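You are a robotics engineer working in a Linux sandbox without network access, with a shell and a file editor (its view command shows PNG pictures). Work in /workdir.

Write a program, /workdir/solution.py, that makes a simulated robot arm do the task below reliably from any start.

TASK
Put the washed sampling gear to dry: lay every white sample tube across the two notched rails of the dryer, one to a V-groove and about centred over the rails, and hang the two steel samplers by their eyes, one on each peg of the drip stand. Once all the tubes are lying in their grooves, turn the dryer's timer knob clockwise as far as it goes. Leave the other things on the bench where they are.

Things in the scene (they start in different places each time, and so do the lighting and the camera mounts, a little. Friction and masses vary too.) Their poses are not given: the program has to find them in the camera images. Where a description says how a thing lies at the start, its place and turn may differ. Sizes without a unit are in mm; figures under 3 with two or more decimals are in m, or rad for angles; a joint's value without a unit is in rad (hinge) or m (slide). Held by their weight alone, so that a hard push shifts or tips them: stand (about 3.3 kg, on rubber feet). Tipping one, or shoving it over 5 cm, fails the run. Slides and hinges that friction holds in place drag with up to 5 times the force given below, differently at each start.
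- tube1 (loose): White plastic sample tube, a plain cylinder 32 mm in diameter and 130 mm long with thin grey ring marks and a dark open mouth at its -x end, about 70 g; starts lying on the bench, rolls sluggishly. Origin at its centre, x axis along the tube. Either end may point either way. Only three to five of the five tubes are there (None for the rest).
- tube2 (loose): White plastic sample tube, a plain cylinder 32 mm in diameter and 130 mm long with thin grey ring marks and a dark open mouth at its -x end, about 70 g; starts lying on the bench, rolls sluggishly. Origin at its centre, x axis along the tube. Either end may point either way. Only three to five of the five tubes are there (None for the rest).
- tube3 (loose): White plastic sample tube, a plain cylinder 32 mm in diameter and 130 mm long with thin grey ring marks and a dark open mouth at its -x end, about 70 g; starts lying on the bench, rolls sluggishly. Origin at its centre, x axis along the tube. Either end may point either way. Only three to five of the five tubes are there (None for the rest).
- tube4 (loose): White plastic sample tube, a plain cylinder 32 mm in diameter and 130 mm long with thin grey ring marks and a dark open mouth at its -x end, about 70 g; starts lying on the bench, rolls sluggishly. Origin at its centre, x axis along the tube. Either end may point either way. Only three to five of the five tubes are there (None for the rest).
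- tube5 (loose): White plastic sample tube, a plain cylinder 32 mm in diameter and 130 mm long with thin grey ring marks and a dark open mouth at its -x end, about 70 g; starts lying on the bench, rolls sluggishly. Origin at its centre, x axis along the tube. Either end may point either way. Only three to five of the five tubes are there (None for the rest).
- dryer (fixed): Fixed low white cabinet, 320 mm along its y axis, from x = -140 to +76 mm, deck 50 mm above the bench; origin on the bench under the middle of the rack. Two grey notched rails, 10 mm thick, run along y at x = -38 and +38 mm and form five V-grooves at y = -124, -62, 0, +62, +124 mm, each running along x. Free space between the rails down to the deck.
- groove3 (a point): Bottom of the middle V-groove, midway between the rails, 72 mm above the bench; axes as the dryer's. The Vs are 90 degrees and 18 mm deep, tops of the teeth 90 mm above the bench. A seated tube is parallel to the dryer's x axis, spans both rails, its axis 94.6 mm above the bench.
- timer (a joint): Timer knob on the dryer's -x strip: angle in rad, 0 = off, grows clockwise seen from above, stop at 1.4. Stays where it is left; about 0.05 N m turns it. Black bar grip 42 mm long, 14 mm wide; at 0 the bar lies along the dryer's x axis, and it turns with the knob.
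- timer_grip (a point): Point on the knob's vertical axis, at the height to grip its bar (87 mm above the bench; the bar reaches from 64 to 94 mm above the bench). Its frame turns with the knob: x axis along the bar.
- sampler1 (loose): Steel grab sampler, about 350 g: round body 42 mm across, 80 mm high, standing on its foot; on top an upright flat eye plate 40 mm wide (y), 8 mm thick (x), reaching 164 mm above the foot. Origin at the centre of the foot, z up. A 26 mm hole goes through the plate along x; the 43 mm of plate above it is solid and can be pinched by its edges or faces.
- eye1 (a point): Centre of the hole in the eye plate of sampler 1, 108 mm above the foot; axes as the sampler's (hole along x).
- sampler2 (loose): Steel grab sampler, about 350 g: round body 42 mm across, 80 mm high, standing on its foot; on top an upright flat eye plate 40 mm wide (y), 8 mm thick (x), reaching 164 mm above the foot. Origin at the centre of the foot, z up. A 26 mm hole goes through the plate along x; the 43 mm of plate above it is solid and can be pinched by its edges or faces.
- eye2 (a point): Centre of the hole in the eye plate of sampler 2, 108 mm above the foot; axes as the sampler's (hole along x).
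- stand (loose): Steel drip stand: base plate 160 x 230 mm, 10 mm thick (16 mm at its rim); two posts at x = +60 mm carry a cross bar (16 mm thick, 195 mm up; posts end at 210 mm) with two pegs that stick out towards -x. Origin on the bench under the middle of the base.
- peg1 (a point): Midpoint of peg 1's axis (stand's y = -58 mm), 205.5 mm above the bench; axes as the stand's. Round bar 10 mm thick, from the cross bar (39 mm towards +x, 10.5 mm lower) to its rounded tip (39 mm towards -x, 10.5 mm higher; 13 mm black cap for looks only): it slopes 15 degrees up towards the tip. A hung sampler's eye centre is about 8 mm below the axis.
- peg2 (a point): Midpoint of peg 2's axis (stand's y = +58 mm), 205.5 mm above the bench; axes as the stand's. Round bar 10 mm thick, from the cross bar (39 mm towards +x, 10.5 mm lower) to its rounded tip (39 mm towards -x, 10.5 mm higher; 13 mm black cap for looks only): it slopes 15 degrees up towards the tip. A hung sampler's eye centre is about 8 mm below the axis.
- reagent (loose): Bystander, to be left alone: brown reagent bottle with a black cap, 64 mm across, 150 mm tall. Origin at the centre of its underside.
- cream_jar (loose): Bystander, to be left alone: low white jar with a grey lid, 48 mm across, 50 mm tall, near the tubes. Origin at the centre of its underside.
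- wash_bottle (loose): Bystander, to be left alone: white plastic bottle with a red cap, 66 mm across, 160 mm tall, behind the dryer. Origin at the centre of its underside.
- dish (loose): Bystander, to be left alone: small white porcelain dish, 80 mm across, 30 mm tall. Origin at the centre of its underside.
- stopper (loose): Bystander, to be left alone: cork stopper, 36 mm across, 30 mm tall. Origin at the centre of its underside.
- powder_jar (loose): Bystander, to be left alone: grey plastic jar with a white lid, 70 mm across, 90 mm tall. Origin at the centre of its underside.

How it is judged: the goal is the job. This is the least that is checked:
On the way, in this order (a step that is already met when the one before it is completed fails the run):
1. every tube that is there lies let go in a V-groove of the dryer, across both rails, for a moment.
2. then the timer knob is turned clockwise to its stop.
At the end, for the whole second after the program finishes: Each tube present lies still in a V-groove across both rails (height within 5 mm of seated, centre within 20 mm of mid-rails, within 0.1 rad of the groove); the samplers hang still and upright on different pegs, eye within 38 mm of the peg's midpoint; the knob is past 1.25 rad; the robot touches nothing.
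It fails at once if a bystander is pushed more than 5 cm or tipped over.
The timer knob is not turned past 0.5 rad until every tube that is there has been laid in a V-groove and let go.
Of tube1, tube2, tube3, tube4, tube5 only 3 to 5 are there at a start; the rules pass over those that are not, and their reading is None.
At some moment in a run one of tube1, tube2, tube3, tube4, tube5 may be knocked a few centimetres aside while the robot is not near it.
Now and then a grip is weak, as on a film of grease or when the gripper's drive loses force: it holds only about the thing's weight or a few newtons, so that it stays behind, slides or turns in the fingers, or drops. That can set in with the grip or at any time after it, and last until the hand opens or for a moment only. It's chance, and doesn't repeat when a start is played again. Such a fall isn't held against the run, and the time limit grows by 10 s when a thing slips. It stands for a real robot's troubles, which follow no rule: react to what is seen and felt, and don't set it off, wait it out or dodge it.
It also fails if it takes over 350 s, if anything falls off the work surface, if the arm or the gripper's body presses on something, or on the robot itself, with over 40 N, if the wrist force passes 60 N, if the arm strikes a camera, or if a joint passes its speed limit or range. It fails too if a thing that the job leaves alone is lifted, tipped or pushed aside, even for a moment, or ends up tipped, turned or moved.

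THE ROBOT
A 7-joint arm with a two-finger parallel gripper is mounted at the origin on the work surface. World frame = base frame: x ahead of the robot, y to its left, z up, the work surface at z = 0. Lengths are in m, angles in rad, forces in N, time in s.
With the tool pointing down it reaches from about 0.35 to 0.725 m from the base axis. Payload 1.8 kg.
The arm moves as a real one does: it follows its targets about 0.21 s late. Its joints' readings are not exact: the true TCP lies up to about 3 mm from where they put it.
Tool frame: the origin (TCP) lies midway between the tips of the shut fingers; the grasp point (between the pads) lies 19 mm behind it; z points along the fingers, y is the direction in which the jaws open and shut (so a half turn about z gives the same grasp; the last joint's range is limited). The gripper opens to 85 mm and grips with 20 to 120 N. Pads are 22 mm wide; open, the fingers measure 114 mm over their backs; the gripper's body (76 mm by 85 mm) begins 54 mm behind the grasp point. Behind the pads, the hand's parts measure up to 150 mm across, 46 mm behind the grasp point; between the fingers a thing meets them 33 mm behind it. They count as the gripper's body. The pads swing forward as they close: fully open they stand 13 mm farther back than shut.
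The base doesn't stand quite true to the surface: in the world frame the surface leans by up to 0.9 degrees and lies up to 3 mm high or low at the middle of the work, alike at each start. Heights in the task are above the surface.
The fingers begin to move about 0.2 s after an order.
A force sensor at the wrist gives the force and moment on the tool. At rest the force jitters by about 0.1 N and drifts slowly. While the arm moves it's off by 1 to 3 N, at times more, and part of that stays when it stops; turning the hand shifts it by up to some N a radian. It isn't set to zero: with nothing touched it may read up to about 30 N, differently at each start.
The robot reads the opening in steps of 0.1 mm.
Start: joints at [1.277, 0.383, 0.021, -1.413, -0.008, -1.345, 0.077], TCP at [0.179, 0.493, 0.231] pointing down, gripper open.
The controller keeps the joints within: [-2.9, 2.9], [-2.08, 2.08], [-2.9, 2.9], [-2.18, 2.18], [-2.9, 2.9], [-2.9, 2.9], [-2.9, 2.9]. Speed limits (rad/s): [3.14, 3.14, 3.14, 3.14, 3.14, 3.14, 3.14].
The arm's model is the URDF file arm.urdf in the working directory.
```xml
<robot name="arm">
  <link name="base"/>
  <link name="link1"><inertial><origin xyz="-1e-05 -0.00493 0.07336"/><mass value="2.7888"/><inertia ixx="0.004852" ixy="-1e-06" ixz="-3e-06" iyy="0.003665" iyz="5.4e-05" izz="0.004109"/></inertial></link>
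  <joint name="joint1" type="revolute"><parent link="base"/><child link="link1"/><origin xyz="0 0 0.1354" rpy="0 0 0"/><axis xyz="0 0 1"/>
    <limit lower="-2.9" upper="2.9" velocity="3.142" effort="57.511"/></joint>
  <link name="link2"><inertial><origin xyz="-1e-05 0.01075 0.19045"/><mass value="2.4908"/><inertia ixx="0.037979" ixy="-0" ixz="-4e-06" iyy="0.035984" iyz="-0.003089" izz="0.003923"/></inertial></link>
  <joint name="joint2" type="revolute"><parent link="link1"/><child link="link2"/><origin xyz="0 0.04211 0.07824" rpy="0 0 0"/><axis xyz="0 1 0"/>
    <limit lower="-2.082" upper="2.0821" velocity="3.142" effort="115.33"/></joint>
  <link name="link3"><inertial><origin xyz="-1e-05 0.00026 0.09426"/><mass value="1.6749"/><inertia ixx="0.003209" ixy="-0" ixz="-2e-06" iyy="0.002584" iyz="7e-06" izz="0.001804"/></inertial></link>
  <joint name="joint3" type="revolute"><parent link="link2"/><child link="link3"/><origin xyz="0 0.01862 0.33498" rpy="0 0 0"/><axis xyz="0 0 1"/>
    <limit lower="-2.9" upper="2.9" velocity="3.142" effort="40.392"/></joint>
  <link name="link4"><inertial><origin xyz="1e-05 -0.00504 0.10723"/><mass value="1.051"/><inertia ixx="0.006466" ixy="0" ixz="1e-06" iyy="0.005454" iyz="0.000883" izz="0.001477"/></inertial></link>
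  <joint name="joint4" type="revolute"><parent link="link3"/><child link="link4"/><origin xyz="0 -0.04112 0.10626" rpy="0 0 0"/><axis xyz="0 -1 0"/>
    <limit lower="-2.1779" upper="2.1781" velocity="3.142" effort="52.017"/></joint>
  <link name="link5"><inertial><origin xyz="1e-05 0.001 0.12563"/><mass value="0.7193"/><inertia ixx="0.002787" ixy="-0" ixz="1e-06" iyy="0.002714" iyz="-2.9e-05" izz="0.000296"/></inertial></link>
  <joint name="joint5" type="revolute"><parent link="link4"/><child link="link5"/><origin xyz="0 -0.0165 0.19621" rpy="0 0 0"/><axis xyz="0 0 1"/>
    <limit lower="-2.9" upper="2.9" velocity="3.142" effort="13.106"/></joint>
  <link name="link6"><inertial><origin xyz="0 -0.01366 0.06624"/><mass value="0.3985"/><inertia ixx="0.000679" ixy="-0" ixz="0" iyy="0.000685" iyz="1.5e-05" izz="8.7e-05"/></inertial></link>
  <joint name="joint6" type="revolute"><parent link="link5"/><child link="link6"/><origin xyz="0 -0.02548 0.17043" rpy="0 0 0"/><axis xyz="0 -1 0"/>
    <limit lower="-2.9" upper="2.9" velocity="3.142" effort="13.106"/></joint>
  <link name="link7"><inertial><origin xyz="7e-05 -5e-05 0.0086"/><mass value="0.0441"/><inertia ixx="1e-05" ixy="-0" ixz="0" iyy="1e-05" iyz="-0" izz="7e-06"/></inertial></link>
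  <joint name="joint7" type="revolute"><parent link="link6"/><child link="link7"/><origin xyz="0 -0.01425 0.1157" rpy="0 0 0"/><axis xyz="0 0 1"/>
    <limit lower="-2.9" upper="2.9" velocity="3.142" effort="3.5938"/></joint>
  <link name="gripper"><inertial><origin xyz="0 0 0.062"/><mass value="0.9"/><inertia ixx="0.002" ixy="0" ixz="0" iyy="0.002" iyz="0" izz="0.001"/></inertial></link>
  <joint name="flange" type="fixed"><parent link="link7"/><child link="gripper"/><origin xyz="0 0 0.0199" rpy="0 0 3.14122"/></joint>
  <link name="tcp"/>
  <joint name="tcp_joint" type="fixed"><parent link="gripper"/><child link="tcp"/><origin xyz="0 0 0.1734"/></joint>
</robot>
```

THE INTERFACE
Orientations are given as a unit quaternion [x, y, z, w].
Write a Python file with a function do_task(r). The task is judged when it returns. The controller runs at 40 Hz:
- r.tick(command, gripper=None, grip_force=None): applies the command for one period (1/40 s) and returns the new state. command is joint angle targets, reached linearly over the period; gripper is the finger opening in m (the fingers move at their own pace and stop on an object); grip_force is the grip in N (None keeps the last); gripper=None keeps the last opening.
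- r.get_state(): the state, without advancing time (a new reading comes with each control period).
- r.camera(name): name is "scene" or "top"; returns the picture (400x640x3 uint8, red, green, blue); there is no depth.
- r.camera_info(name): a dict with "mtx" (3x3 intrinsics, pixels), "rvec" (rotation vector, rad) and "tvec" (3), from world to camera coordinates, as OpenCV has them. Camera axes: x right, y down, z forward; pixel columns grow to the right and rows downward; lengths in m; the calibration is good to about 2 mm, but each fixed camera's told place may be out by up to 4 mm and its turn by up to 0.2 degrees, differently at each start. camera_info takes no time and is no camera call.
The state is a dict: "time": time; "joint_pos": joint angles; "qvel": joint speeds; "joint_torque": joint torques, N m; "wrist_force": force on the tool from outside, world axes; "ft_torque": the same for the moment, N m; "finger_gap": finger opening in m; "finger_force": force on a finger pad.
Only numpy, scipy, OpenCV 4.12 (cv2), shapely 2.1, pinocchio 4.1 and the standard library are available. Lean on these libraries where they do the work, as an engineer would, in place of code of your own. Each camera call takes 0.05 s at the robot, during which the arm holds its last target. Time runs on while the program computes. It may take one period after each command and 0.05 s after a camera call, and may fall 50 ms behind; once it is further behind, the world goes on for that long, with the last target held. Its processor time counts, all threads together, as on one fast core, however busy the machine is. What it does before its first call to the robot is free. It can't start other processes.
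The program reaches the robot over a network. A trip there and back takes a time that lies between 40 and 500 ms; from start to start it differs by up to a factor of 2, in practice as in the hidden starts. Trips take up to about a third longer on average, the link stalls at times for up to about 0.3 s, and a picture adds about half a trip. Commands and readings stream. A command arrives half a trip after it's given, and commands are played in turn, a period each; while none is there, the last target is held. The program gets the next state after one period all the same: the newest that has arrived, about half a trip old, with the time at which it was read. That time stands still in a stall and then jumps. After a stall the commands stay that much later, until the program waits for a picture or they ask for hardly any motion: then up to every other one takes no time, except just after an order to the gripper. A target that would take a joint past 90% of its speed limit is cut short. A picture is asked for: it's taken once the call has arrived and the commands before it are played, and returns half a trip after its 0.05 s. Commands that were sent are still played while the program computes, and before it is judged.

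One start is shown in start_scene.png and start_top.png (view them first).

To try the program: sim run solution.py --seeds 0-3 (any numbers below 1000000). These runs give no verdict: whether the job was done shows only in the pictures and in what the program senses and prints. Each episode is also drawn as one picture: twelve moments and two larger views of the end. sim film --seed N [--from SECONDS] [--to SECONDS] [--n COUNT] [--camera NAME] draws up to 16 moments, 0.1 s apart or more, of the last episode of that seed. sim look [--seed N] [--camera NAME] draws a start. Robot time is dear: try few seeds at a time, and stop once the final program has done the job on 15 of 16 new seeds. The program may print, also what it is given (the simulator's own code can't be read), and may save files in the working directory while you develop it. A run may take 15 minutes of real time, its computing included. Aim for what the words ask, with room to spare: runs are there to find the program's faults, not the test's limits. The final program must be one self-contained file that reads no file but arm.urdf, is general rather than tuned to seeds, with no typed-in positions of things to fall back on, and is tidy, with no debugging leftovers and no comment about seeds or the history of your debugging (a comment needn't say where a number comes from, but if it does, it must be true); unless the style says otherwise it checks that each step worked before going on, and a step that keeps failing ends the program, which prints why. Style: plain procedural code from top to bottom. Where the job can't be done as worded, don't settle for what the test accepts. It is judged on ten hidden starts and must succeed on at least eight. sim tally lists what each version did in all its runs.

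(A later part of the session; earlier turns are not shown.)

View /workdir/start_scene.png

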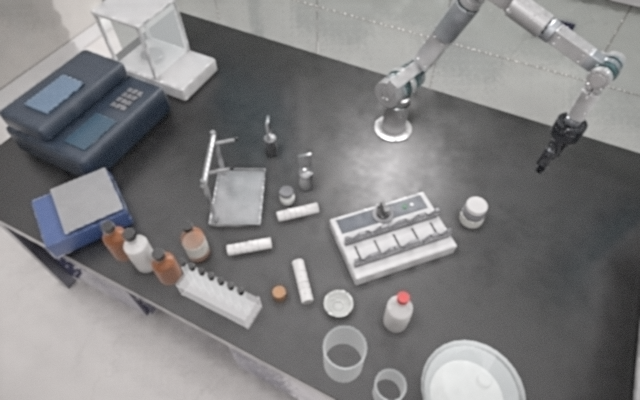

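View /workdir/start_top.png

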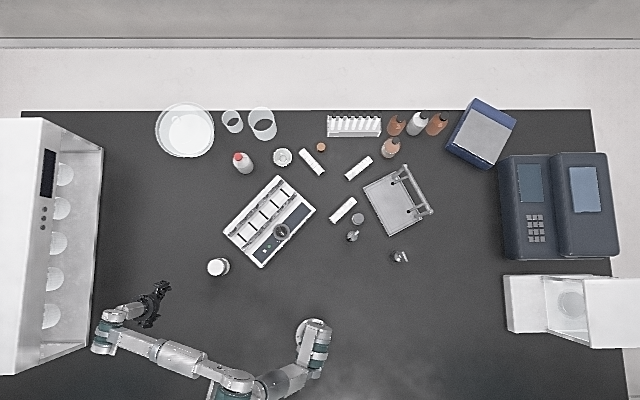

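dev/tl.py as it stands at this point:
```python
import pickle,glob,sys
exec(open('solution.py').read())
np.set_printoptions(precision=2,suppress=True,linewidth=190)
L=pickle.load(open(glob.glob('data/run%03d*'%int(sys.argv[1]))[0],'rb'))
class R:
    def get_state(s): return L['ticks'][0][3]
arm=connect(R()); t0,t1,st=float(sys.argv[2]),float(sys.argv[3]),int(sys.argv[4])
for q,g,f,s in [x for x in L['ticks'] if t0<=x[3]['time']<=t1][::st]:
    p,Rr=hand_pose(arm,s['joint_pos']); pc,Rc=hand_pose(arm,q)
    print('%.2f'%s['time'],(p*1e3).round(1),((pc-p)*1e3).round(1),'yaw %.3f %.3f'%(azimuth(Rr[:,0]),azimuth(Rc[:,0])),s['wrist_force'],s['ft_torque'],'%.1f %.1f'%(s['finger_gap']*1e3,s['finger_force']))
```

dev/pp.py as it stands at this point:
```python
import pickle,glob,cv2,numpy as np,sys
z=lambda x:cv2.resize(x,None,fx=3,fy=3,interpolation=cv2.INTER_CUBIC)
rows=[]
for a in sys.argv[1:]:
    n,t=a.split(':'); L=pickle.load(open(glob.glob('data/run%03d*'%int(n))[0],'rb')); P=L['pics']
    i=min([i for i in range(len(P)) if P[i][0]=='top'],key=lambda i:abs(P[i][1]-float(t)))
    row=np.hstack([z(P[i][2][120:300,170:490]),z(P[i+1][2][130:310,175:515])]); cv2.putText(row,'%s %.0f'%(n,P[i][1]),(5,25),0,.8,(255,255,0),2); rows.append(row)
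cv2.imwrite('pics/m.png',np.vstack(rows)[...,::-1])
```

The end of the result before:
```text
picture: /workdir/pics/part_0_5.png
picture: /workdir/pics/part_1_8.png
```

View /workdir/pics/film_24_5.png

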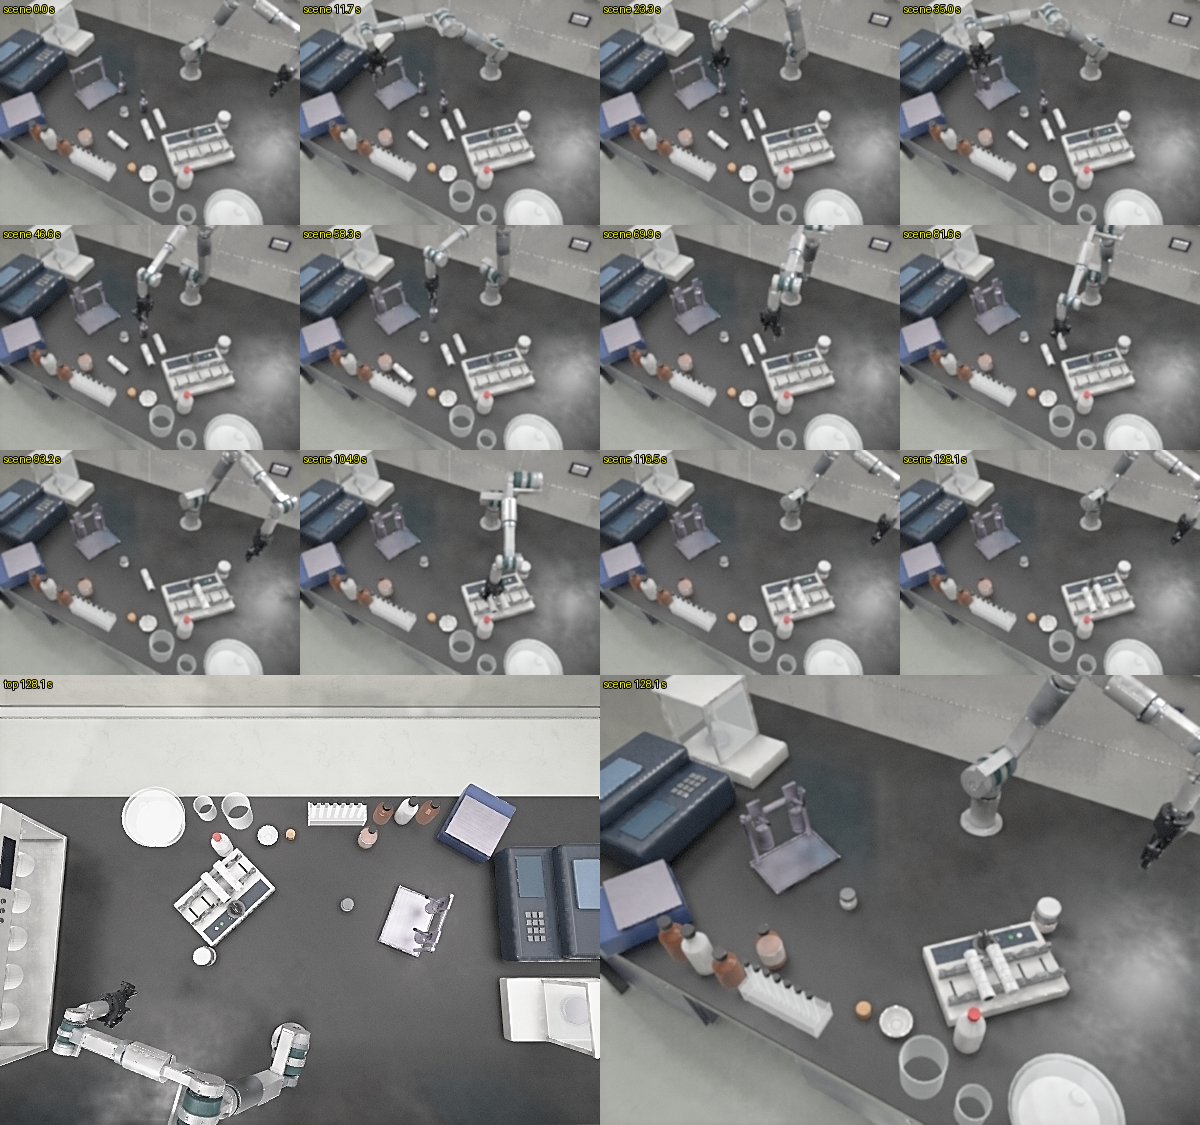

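```bash
cd /workdir; sim film --seed 5 --from 53 --to 68 --n 16 --camera scene
```

View /workdir/pics/part_1_8.png

View /workdir/pics/part_2_5.png

```text
picture: /workdir/pics/part_2_5.png
```

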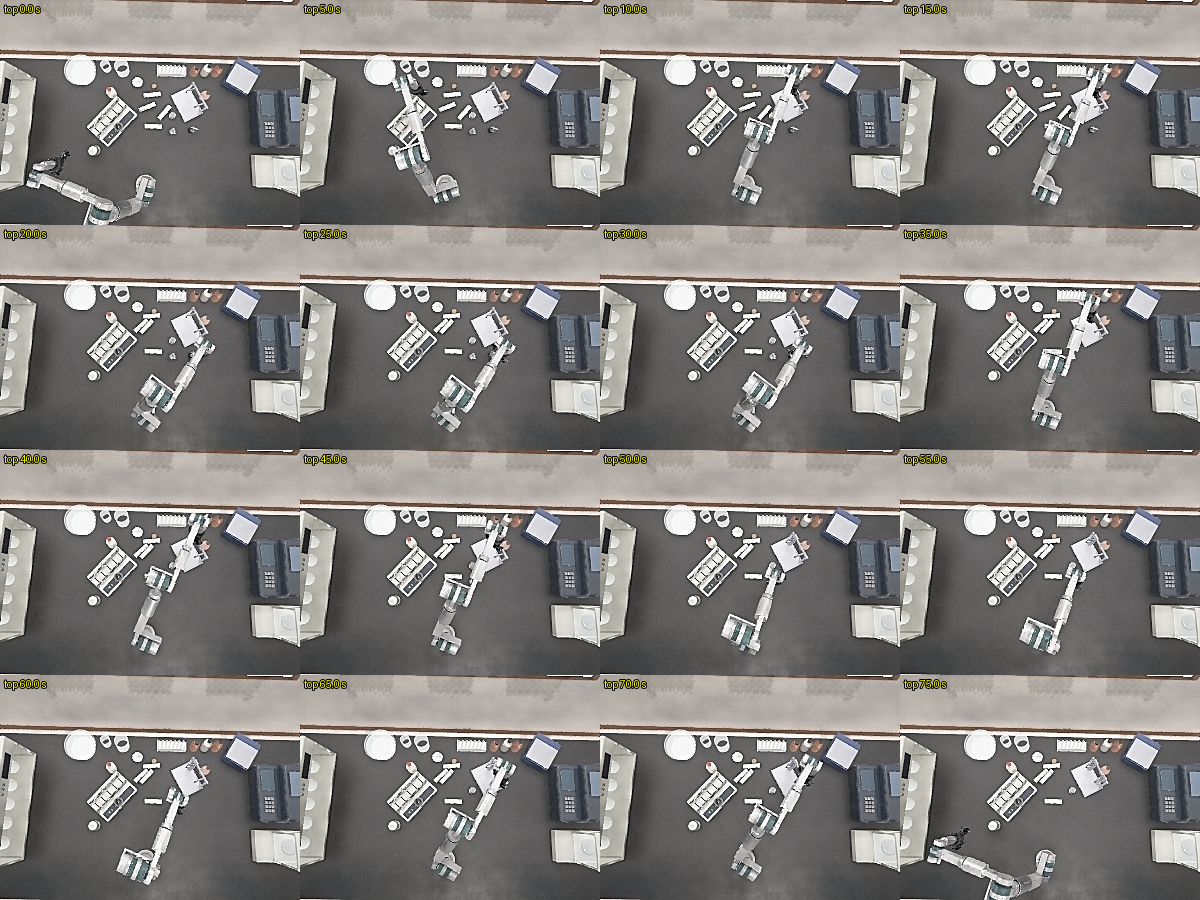

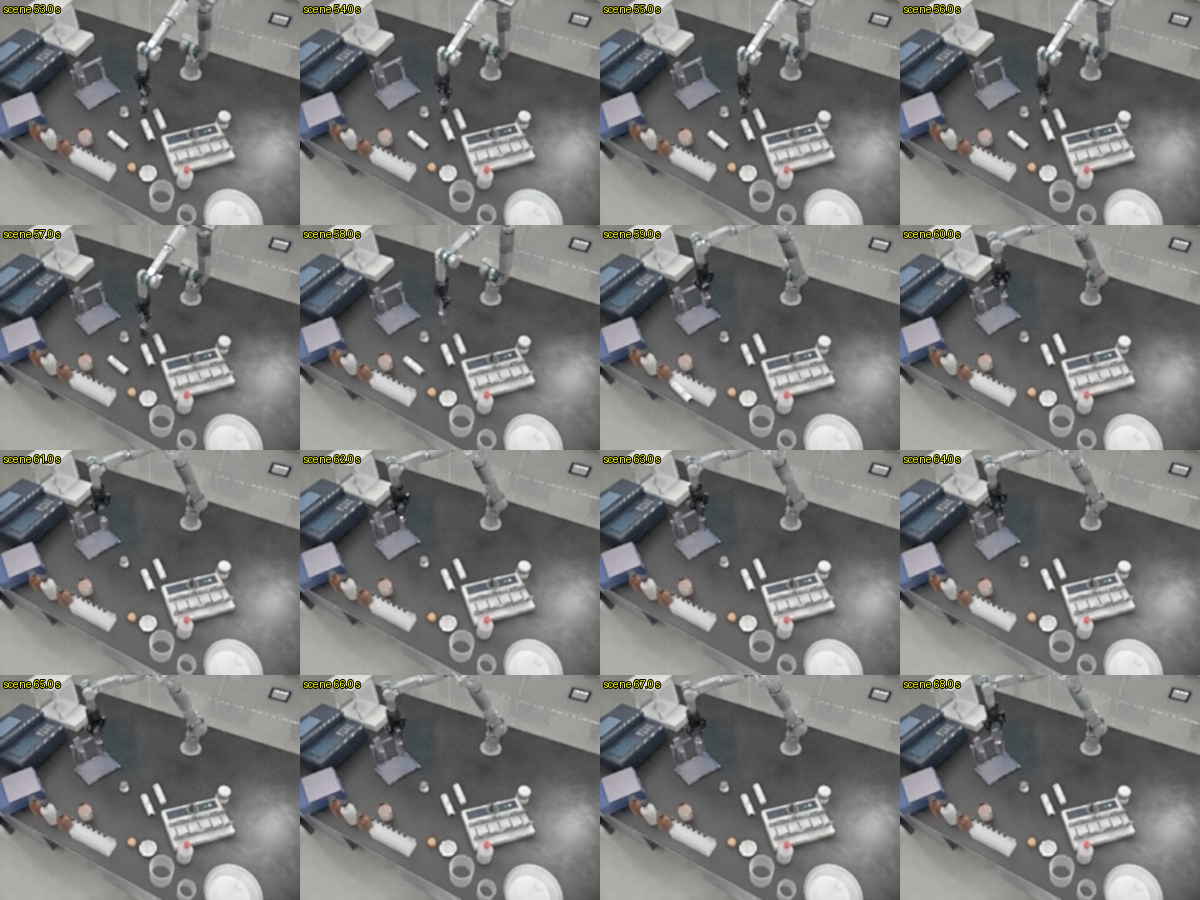

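```bash
cd /workdir; cat > dev/kn.py <<'E'
import pickle,glob,sys
exec(open('solution.py').read())
np.set_printoptions(precision=3,suppress=True,linewidth=170,legacy='1.25')
for n in map(int,sys.argv[1:]):
    L=pickle.load(open(glob.glob('data/run%03d*'%n)[0],'rb')); P=L['pics']
    pairs=[(P[i][1],P[i][2],P[i+1][2]) for i in range(len(P)-1) if P[i][0]=='top']
    class R:
        def camera(s,n): return pairs[0][1+(n=='scene')]
        def camera_info(s,n): return L['info'][n]
    sc=survey(R(),np.array([.18,.49,.23])); old=sc['tubes']; print('run',n,[t[:2].round(2).tolist() for t in old])
    for t,*pics in pairs[1:7]:
        new=find_bench_tubes([make_view(c,p) for c,p in zip(sc['cameras'],pics)],sc['dryer'])
        d=lambda A,B:[a[[0,1,3]].round(2).tolist() for a in A if all(np.linalg.norm(a[:2]-b[:2])>.006 for b in B)]
        print('  %.0f gone'%t,d(old,new),'new',d(new,old)); old=new
    weak=[(round(s['time'],1),round(s['finger_force'],1)) for q,g,f,s in L['ticks'] if 0.03<s['finger_gap']<0.041 and 3<s['finger_force']<18]
    print('  weak',len(weak),weak[::8])
E
export OMP_NUM_THREADS=1; python3 dev/kn.py 0 1 2 > /tmp/a & python3 dev/kn.py 3 4 5 > /tmp/b &  python3 dev/kn.py 6 7 8 > /tmp/c; wait; cat /tmp/a /tmp/b /tmp/c
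```

```text
run 0 [[0.57, 0.1], [0.58, -0.12], [0.64, -0.01]]
  79 gone [[0.57, 0.1, 2.88]] new [[0.5, 0.06, 2.9]]
  96 gone [[0.5, 0.06, 2.9]] new []
  113 gone [[0.64, -0.01, 2.79]] new []
  129 gone [[0.58, -0.12, 2.1]] new []
  148 gone [] new []
  weak 244 [(32.6, 13.5), (87.1, 17.6), (87.3, 17.6), (87.5, 17.6), (87.7, 17.5), (87.9, 17.5), (88.1, 17.5), (88.3, 17.5), (88.5, 17.5), (88.7, 17.5), (88.9, 17.5), (89.1, 17.5), (89.3, 17.5), (89.5, 17.5), (89.7, 17.5), (89.9, 17.5), (90.1, 17.5), (90.3, 17.5), (90.5, 17.5), (90.7, 17.5), (90.9, 17.5), (91.1, 17.5), (91.3, 17.5), (91.5, 17.5), (91.7, 17.5), (91.9, 17.5), (92.1, 17.5), (92.1, 17.5), (92.4, 17.5), (92.7, 17.5), (92.9, 17.5)]
run 1 [[0.39, -0.19], [0.51, -0.02], [0.7, -0.13], [0.43, 0.08], [0.55, -0.17]]
  16 gone [] new []
  30 gone [] new []
  31 gone [] new []
  44 gone [[0.39, -0.19, 0.54]] new []
  56 gone [[0.51, -0.02, 2.74], [0.7, -0.13, 1.22], [0.43, 0.08, 2.92]] new [[0.43, 0.05, 2.92], [0.5, -0.03, 2.75], [0.3, 0.16, 1.14]]
  69 gone [[0.3, 0.16, 1.14]] new []
  weak 1 [(21.8, 16.7)]
run 2 [[0.66, -0.09], [0.55, 0.01], [0.5, -0.11], [0.56, -0.24]]
  17 gone [] new []
  31 gone [] new []
  32 gone [] new []
  45 gone [[0.66, -0.09, 0.74]] new []
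  58 gone [[0.55, 0.01, 0.01], [0.5, -0.11, 0.03]] new [[0.55, -0.02, 0.03], [0.44, 0.01, 0.13]]
  70 gone [[0.55, -0.02, 0.03]] new [[0.7, 0.1, 1.14]]
  weak 2 [(22.7, 10.2)]
run 3 [[0.5, -0.15], [0.59, 0.01], [0.56, -0.2], [0.68, -0.06], [0.47, -0.02]]
  17 gone [] new []
  30 gone [] new []
  31 gone [] new []
  44 gone [[0.59, 0.01, 1.41]] new []
  57 gone [[0.68, -0.06, 0.7]] new []
  69 gone [[0.47, -0.02, 1.1]] new [[0.75, 0.17, 0.25]]
  weak 1 [(7.7, 4.6)]
run 4 [[0.56, -0.01], [0.56, -0.16], [0.44, -0.11]]
  16 gone [] new []
  30 gone [] new []
  32 gone [] new []
  45 gone [[0.56, -0.16, 0.57]] new []
  57 gone [[0.44, -0.11, 2.95]] new [[0.33, 0.43, 2.46]]
  69 gone [[0.56, -0.01, 1.02]] new [[0.69, 0.05, 2.01]]
  weak 27 [(8.0, 14.9), (22.4, 10.4), (22.6, 10.2), (22.9, 6.8)]
run 5 [[0.45, -0.01], [0.55, -0.04], [0.68, -0.15]]
  72 gone [[0.68, -0.15, 1.32]] new []
  91 gone [[0.45, -0.01, 0.81]] new []
  109 gone [[0.55, -0.04, 0.84]] new []
  111 gone [] new []
  113 gone [] new []
  116 gone [] new []
  weak 7 [(15.0, 3.1)]
run 6 [[0.6, -0.11], [0.38, -0.25], [0.56, 0.11]]
  72 gone [[0.6, -0.11, 2.33]] new [[0.52, -0.18, 2.51]]
  89 gone [[0.56, 0.11, 1.09]] new []
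  109 gone [[0.52, -0.18, 2.51]] new []
  130 gone [[0.38, -0.25, 2.34]] new []
  146 gone [] new []
  weak 6 [(29.5, 16.5)]
run 7 [[0.67, -0.04], [0.57, -0.0], [0.53, -0.13], [0.42, -0.05]]
  74 gone [[0.67, -0.04, 1.71], [0.57, -0.0, 1.97], [0.53, -0.13, 2.46]] new [[0.7, -0.03, 1.67], [0.62, 0.05, 2.37], [0.61, 0.0, 2.44]]
  92 gone [[0.42, -0.05, 1.56]] new []
  111 gone [[0.7, -0.03, 1.67]] new []
  131 gone [[0.61, 0.0, 2.23]] new []
  149 gone [[0.62, 0.05, 2.24]] new []
  164 gone [] new []
  weak 8 [(29.1, 3.5)]
run 8 [[0.61, -0.07], [0.45, -0.07], [0.41, -0.2], [0.64, -0.22], [0.52, -0.16]]
  76 gone [[0.45, -0.07, 0.51]] new [[0.37, 0.13, 0.34]]
  93 gone [[0.37, 0.13, 0.34]] new []
  104 gone [] new []
  122 gone [[0.61, -0.07, 1.96]] new []
  142 gone [[0.41, -0.2, 2.21]] new []
  161 gone [[0.64, -0.22, 0.81]] new []
  weak 113 [(83.2, 16.0), (83.4, 10.7), (83.6, 10.7), (83.8, 10.7), (84.0, 10.6), (84.2, 10.6), (84.4, 10.6), (84.6, 10.6), (84.8, 10.6), (85.0, 10.6), (85.2, 10.6), (85.4, 10.6), (130.3, 7.7), (130.5, 7.5), (177.9, 9.6)]
```

```bash
cd /workdir; python3 dev/tl.py 4 21.6 24.2 3; echo; python3 dev/tl.py 8 130 131 3; echo; python3 dev/tl.py 0 86.6 88.5 4; echo;  python3 dev/tl.py 7 91.9 100 12
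```

```text
21.60 [ 287.9 -360.1  124.1] [ 0.   0.1 -0.1] yaw -1.363 -1.363 [-4.29 -0.91 -5.55] [ 0.   -0.13  0.01] 59.9 0.0
21.68 [ 287.9 -360.   124. ] [ 0.   0.1 -0. ] yaw -1.363 -1.363 [-3.95 -0.93 -5.93] [ 0.   -0.13 -0.  ] 59.0 0.0
21.75 [ 287.9 -360.   124. ] [ 0.   0.1 -0. ] yaw -1.363 -1.363 [-4.27 -0.84 -5.89] [ 0.   -0.13  0.  ] 54.6 0.0
21.82 [ 287.9 -360.   124. ] [ 0.   0.1 -0. ] yaw -1.363 -1.363 [-3.88 -1.13 -5.86] [ 0.01 -0.13  0.01] 50.1 0.0
21.90 [ 287.9 -360.   124. ] [ 0.1  0.1 -0. ] yaw -1.363 -1.363 [-4.03 -1.06 -5.92] [ 0.01 -0.13  0.01] 45.7 0.0
21.96 [ 287.9 -360.   124. ] [ 0.1  0.  -0. ] yaw -1.363 -1.363 [-3.89 -1.1  -5.85] [ 0.01 -0.13  0.01] 42.4 0.0
22.05 [ 287.5 -360.1  124.3] [ 0.4  0.1 -0.3] yaw -1.362 -1.363 [-3.67 -1.2  -1.79] [ 0.06 -0.21  0.  ] 39.1 60.6
22.12 [ 287.6 -360.1  124.3] [ 0.4  0.1 -0.3] yaw -1.363 -1.363 [-3.77 -0.91 -1.58] [ 0.08 -0.2   0.01] 39.1 60.6
22.19 [ 287.5 -360.   124.2] [ 0.5  0.1 -0.2] yaw -1.362 -1.363 [-4.38 -0.64 -2.2 ] [-0.01 -0.18  0.  ] 39.1 60.9
22.28 [ 287.5 -360.   124. ] [0.5 0.  0.1] yaw -1.356 -1.363 [-3.93 -1.03 -4.92] [-0.03 -0.11  0.03] 39.8 15.6
22.35 [ 287.5 -360.   124. ] [0.5 0.  2.9] yaw -1.357 -1.363 [-3.92 -1.   -5.55] [-0.02 -0.09  0.01] 39.9 10.7
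22.42 [ 287.5 -360.   124. ] [ 0.5  0.  12.9] yaw -1.358 -1.363 [-3.83 -1.03 -5.38] [-0.03 -0.09  0.02] 39.9 10.4
22.50 [ 287.5 -359.9  124. ] [ 0.5 -0.  30.3] yaw -1.360 -1.363 [-4.3  -1.38 -5.53] [-0.01 -0.08  0.01] 39.9 10.3
22.57 [ 287.5 -359.9  124. ] [ 0.5 -0.  52.6] yaw -1.361 -1.363 [-4.   -1.56 -5.49] [-0.05 -0.08  0.02] 39.9 10.4
22.65 [ 286.9 -358.4  124.8] [ 1.1 -1.6 74.9] yaw -1.363 -1.363 [-4.34 -1.58 -7.74] [-0.06 -0.13  0.01] 39.9 10.2
22.73 [ 286.1 -357.   132.9] [ 1.8 -2.9 86.3] yaw -1.364 -1.363 [-4.28 -0.33 -7.23] [ 0.03 -0.17  0.01] 39.9 8.2
22.80 [ 286.5 -358.2  147.5] [ 1.5 -1.8 84.2] yaw -1.363 -1.363 [-5.2  -1.68 -6.58] [-0.01 -0.1   0.  ] 39.9 5.0
22.88 [ 286.7 -358.6  165.4] [ 1.3 -1.3 71.2] yaw -1.364 -1.363 [-5.03 -0.42 -6.35] [-0.01 -0.11 -0.  ] 37.3 0.0
22.94 [ 287.4 -358.9  182.8] [ 0.5 -1.1 54.2] yaw -1.364 -1.363 [-4.09 -1.23 -6.76] [ 0.   -0.14  0.01] 30.2 0.0
23.02 [ 288.3 -359.1  203.2] [ 0.1 -0.8 33.9] yaw -1.363 -1.363 [-4.88 -1.9  -4.1 ] [ 0.   -0.14  0.  ] 30.0 0.0
23.10 [ 288.3 -359.4  217. ] [ 2.  -0.7 20. ] yaw -1.362 -1.361 [-4.38 -1.41 -4.87] [ 0.   -0.14 -0.  ] 30.0 0.0
23.18 [ 288.2 -359.2  225.5] [ 6.1 -1.3 11.6] yaw -1.362 -1.356 [-3.89 -0.75 -5.41] [ 0.   -0.13 -0.  ] 30.0 0.0
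23.23 [ 288.5 -358.7  229.4] [12.4 -2.3  7.7] yaw -1.362 -1.350 [-3.22 -0.57 -5.12] [ 0.02 -0.14  0.  ] 30.0 0.0
23.32 [ 288.5 -359.5  233.1] [21.8 -2.3  4. ] yaw -1.362 -1.340 [-4.37 -0.85 -5.76] [ 0.   -0.12  0.  ] 30.0 0.0
23.40 [ 289.9 -360.   235.3] [32.6 -2.8  1.7] yaw -1.362 -1.327 [-4.06 -0.05 -5.91] [ 0.01 -0.14  0.  ] 30.0 0.0
23.48 [ 291.4 -360.6  237.5] [45.8 -3.4 -0.5] yaw -1.360 -1.312 [-5.44  0.19 -4.76] [ 0.07 -0.02  0.01] 30.0 0.0
23.55 [ 296.8 -362.2  238. ] [57.5 -3.2 -0.9] yaw -1.356 -1.294 [-4.53 -1.66 -5.76] [-0.03 -0.06 -0.  ] 30.0 0.0
23.62 [ 306.4 -362.4  237.9] [66.7 -4.5 -0.9] yaw -1.346 -1.274 [-4.03 -0.42 -5.68] [ 0.01 -0.09 -0.01] 30.0 0.0
23.70 [ 319.  -362.3  237.7] [74.2 -6.2 -0.6] yaw -1.333 -1.254 [-3.38 -0.39 -5.06] [ 0.04 -0.13 -0.  ] 30.0 0.0
23.77 [ 332.1 -364.   237.7] [81.9 -6.3 -0.7] yaw -1.318 -1.232 [-2.9  -0.11 -4.89] [ 0.  -0.1  0. ] 30.0 0.0
23.85 [ 347.9 -365.5  237.8] [86.8 -6.5 -0.7] yaw -1.301 -1.210 [-3.46 -1.94 -4.89] [-0.01 -0.1   0.  ] 30.0 0.0
23.93 [ 365.4 -366.3  237.6] [89.5 -7.3 -0.6] yaw -1.283 -1.189 [-4.88 -2.35 -6.8 ] [ 0.03 -0.12  0.  ] 30.0 0.0
24.00 [ 383.4 -368.4  237.8] [90.2 -6.7 -0.7] yaw -1.264 -1.170 [-4.96 -2.59 -6.29] [ 0.01 -0.11  0.  ] 30.0 0.0
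24.07 [ 403.2 -369.9  237.8] [87.6 -6.6 -0.7] yaw -1.244 -1.152 [-3.74 -2.16 -6.8 ] [ 0.02 -0.12  0.01] 30.0 0.0
24.15 [ 423.4 -371.4  237.7] [82.1 -6.3 -0.7] yaw -1.223 -1.137 [-3.71 -0.67 -6.18] [ 0.02 -0.13 -0.  ] 30.0 0.0

130.00 [ 407.5 -197.9    7.2] [-0.2  0.2 -0.2] yaw -0.931 -0.932 [-1.14 -3.08  4.66] [-0.03  0.01  0.12] 30.6 40.4
130.09 [ 407.5 -197.9    7.2] [-0.1  0.2 -0.2] yaw -0.931 -0.932 [-1.44 -3.11  4.48] [-0.04  0.03  0.12] 30.6 40.4
130.17 [ 407.5 -197.9    7.1] [-0.1  0.3  0.4] yaw -0.931 -0.932 [-1.49 -3.22  2.07] [-0.11  0.03  0.13] 31.4 14.3
130.23 [ 407.4 -197.9    7. ] [-0.1  0.3  5.3] yaw -0.930 -0.932 [-1.49 -3.14  1.68] [-0.11  0.08  0.12] 31.6 8.4
130.32 [ 407.5 -197.9    6.9] [-0.1  0.3 14.1] yaw -0.930 -0.932 [-1.45 -3.13  1.33] [-0.12  0.06  0.11] 31.6 7.6
130.39 [ 407.5 -197.9    7. ] [-0.1  0.3 22. ] yaw -0.930 -0.932 [-1.46 -3.39  1.18] [-0.1   0.06  0.12] 31.6 7.6
130.45 [ 407.5 -197.9    6.9] [-0.1  0.3 25. ] yaw -0.930 -0.932 [-1.5  -3.1   1.45] [-0.1   0.06  0.11] 31.6 7.6
130.54 [ 407.2 -197.7    7.3] [ 0.1  0.  24.7] yaw -0.931 -0.931 [-1.09 -3.55 -1.37] [-0.12 -0.    0.11] 31.6 7.4
130.60 [ 404.6 -196.7   10.1] [ 2.7 -1.  21.9] yaw -0.931 -0.926 [-1.66 -2.6  -0.27] [-0.11  0.07  0.11] 31.6 7.2
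130.69 [ 403.4 -196.3   18.2] [ 3.9 -1.4 13.8] yaw -0.931 -0.909 [-1.35 -2.51 -0.4 ] [-0.1   0.05  0.11] 30.3 43.6
130.77 [ 405.6 -197.5   24.5] [ 1.8 -0.2  7.5] yaw -0.930 -0.878 [-0.82 -2.66  0.68] [-0.13  0.05  0.12] 30.3 43.6
130.84 [ 407.4 -197.7   28.1] [-0.1  0.   3.9] yaw -0.931 -0.829 [-0.3  -2.94  0.83] [-0.13 -0.    0.11] 30.3 43.7
130.91 [ 407.2 -197.7   29.8] [0.1 0.1 2.2] yaw -0.928 -0.761 [-0.89 -3.48  1.08] [-0.11  0.07  0.12] 30.3 43.7
130.98 [ 407.2 -197.5   30.7] [ 0.1 -0.2  1.3] yaw -0.920 -0.675 [-0.19 -3.41  0.18] [-0.11  0.05  0.12] 30.3 43.7

86.61 [495.7  64.8   7.2] [-0.1  0.1 -0.2] yaw -0.246 -0.247 [ 9.37 -5.18 -2.85] [-0.22 -0.14 -0.1 ] 30.8 30.1
86.72 [495.8  64.8   7.3] [-0.2  0.1 -0.3] yaw -0.247 -0.247 [ 9.69 -5.28 -4.54] [-0.2  -0.31 -0.1 ] 30.6 40.2
86.81 [495.8  64.8   7.2] [-0.2  0.1 -0.2] yaw -0.247 -0.247 [ 9.74 -4.77 -3.72] [-0.19 -0.29 -0.11] 30.6 40.3
86.91 [495.8  64.8   7.1] [-0.2  0.1 -0.1] yaw -0.248 -0.247 [ 9.76 -5.18 -6.84] [-0.26 -0.31 -0.11] 31.3 19.1
87.02 [495.8  64.8   7. ] [-0.2  0.1 -0. ] yaw -0.248 -0.247 [ 9.55 -5.2  -6.74] [-0.25 -0.3  -0.1 ] 31.3 17.7
87.12 [495.8  64.8   7. ] [-0.2  0.1 -0. ] yaw -0.248 -0.247 [ 9.64 -5.57 -6.4 ] [-0.24 -0.29 -0.11] 31.3 17.6
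87.22 [495.8  64.8   7. ] [-0.2  0.1 -0. ] yaw -0.248 -0.247 [ 9.4  -5.17 -6.51] [-0.24 -0.29 -0.11] 31.3 17.6
87.30 [495.8  64.8   7.1] [-0.2  0.1  2.7] yaw -0.248 -0.247 [ 9.44 -5.33 -6.4 ] [-0.26 -0.29 -0.11] 31.3 17.6
87.41 [495.8  64.8   7. ] [-0.2  0.1 17. ] yaw -0.248 -0.247 [ 9.3  -5.29 -6.62] [-0.26 -0.29 -0.11] 31.3 17.6
87.51 [495.8  64.8   7. ] [-0.2  0.1 43.4] yaw -0.248 -0.247 [ 9.5  -5.31 -6.56] [-0.25 -0.31 -0.11] 31.3 17.6
87.62 [493.   64.6   9.6] [ 2.6  0.3 72. ] yaw -0.249 -0.247 [ 9.37 -5.6  -8.99] [-0.26 -0.29 -0.1 ] 31.3 17.5
87.71 [490.6  64.   22.6] [ 5.   0.9 85.3] yaw -0.248 -0.247 [ 9.27 -4.99 -8.03] [-0.25 -0.3  -0.1 ] 31.3 17.5
87.80 [492.6  64.3  43.8] [ 3.   0.6 78.4] yaw -0.247 -0.247 [ 9.94 -5.6  -9.82] [-0.25 -0.3  -0.1 ] 31.3 17.5
87.92 [494.4  64.9  75.4] [ 1.2 -0.  49.6] yaw -0.247 -0.247 [ 8.86 -6.38 -5.08] [-0.25 -0.32 -0.1 ] 31.3 17.5
88.02 [494.9  65.2  98.4] [ 1.1  1.6 26.6] yaw -0.246 -0.235 [ 8.87 -5.55 -6.54] [-0.25 -0.29 -0.11] 31.3 17.5
88.10 [494.8  65.2 110.6] [ 2.9 12.3 14.4] yaw -0.246 -0.169 [10.21 -6.26 -6.79] [-0.25 -0.31 -0.1 ] 31.3 17.5
88.21 [494.4  65.6 118.5] [ 6.2 34.   6.5] yaw -0.244 -0.034 [ 9.9  -5.18 -7.23] [-0.24 -0.28 -0.1 ] 31.3 17.5
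88.31 [494.8  66.5 121.8] [ 8.3 64.2  3.2] yaw -0.224 0.152 [10.1  -5.62 -7.18] [-0.26 -0.29 -0.11] 31.3 17.5
88.41 [497.3  71.8 125.6] [ 6.1 93.3 -0.6] yaw -0.166 0.353 [ 8.83 -5.63 -6.79] [-0.26 -0.3  -0.11] 31.3 17.5

92.83 [173.8 496.4 223.1] [-0.1  0.  -0. ] yaw 1.234 1.234 [ 0.53 -0.22  3.45] [-0.05  0.04  0.  ] 46.0 0.0
93.14 [173.9 496.4 223.1] [14.9 -1.4 -0. ] yaw 1.234 1.244 [ 0.45 -0.13  4.22] [-0.05  0.04  0.  ] 44.2 0.0
93.43 [189.1 492.6 223.5] [ 79.4 -12.8  -0.4] yaw 1.248 1.293 [0.62 0.95 4.6 ] [-0.03  0.08  0.  ] 44.0 0.0
93.73 [264.4 479.  223.5] [149.1 -62.3  -0.5] yaw 1.300 1.386 [-2.95  0.32  4.77] [-0.02  0.1   0.  ] 44.0 0.0
94.03 [405.3 421.6 223.6] [ 160.7 -140.2   -0.5] yaw 1.397 1.497 [-0.14  0.92  2.38] [-0.    0.04  0.02] 44.0 0.0
94.34 [561.2 287.4 223.5] [ 100.2 -170.8   -0.4] yaw 1.507 1.595 [2.98 0.12 2.19] [-0.03 -0.01  0.03] 44.0 0.0
94.64 [658.6 119.9 223.4] [  36.1 -116.    -0.3] yaw 1.595 1.653 [4.62 0.99 3.46] [-0.12 -0.03  0.04] 44.0 0.0
94.92 [691.8   9.2 223.5] [  8.3 -34.8  -0.4] yaw 1.649 1.667 [ 1.33 -4.75  4.25] [-0.14  0.01  0.06] 44.0 0.0
95.22 [699.  -25.5 223.4] [  1.1  -0.2 -21.1] yaw 1.666 1.667 [ 3.51 -1.19  3.63] [-0.08  0.02  0.05] 44.0 0.0
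95.53 [701.  -24.6 201.2] [ -0.9  -1.1 -91.8] yaw 1.671 1.667 [ 2.99 -0.18  4.63] [-0.06  0.02  0.05] 44.0 0.0
95.83 [701.8 -22.  117.1] [ -1.6  -3.7 -68.3] yaw 1.675 1.667 [ 2.45 -0.62  3.71] [-0.08  0.02  0.05] 44.0 0.0
96.34 [700.5 -24.5  48.9] [-0.4 -1.2 -1.9] yaw 1.670 1.667 [ 3.01 -1.19  3.42] [-0.06  0.03  0.05] 44.0 0.0
96.64 [700.2 -25.6  47.4] [-0.1 -0.1 -0.4] yaw 1.667 1.667 [ 2.83 -1.53  3.5 ] [-0.07  0.03  0.05] 44.0 0.0
96.95 [700.2 -25.9  46.1] [-0.1  0.2 -6.6] yaw 1.667 1.667 [ 2.52 -1.91  3.86] [-0.07  0.02  0.06] 44.0 0.0
97.25 [700.1 -25.8  39.3] [ 0.   0.1 -7.3] yaw 1.667 1.667 [ 2.75 -1.32  3.64] [-0.06  0.02  0.04] 44.0 0.0
97.55 [700.1 -25.9  32.1] [ 0.   0.2 -7.6] yaw 1.667 1.667 [ 2.96 -0.94  4.12] [-0.07  0.03  0.05] 44.0 0.0
97.84 [700.1 -25.8  24.9] [ 0.   0.1 -7.9] yaw 1.667 1.667 [ 2.96 -1.25  3.93] [-0.06  0.02  0.05] 44.0 0.0
98.15 [700.6 -25.7  17.6] [-0.5 -0.  -8.1] yaw 1.667 1.667 [ 2.47 -1.26  4.75] [-0.03  0.01  0.05] 44.0 0.3
98.45 [700.4 -25.8   9.6] [-0.2  0.1 -2.6] yaw 1.667 1.667 [ 2.19 -1.54  4.34] [-0.02 -0.    0.05] 44.0 0.3
98.74 [700.2 -25.9   7.1] [-0.1  0.2 -0.1] yaw 1.667 1.667 [ 2.75 -1.22  4.53] [-0.03  0.02  0.05] 44.0 0.2
99.04 [700.1 -26.3   6.9] [0.  0.6 0.1] yaw 1.667 1.667 [ 2.86 -1.67  3.97] [-0.09  0.03  0.05] 36.5 0.0
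99.35 [699.4 -26.2   7.1] [ 0.7  0.5 -0.1] yaw 1.667 1.667 [ 2.85 -1.17  5.61] [-0.03  0.02  0.06] 30.6 39.7
99.64 [699.4 -26.2   7.1] [0.7 0.4 7.8] yaw 1.667 1.667 [ 2.92 -0.95  5.91] [-0.04  0.01  0.05] 30.6 39.7
99.95 [695.3 -24.9   9.7] [ 4.8 -0.8 23.9] yaw 1.663 1.667 [ 2.48 -0.9   1.24] [-0.03  0.02  0.05] 30.6 39.6
```

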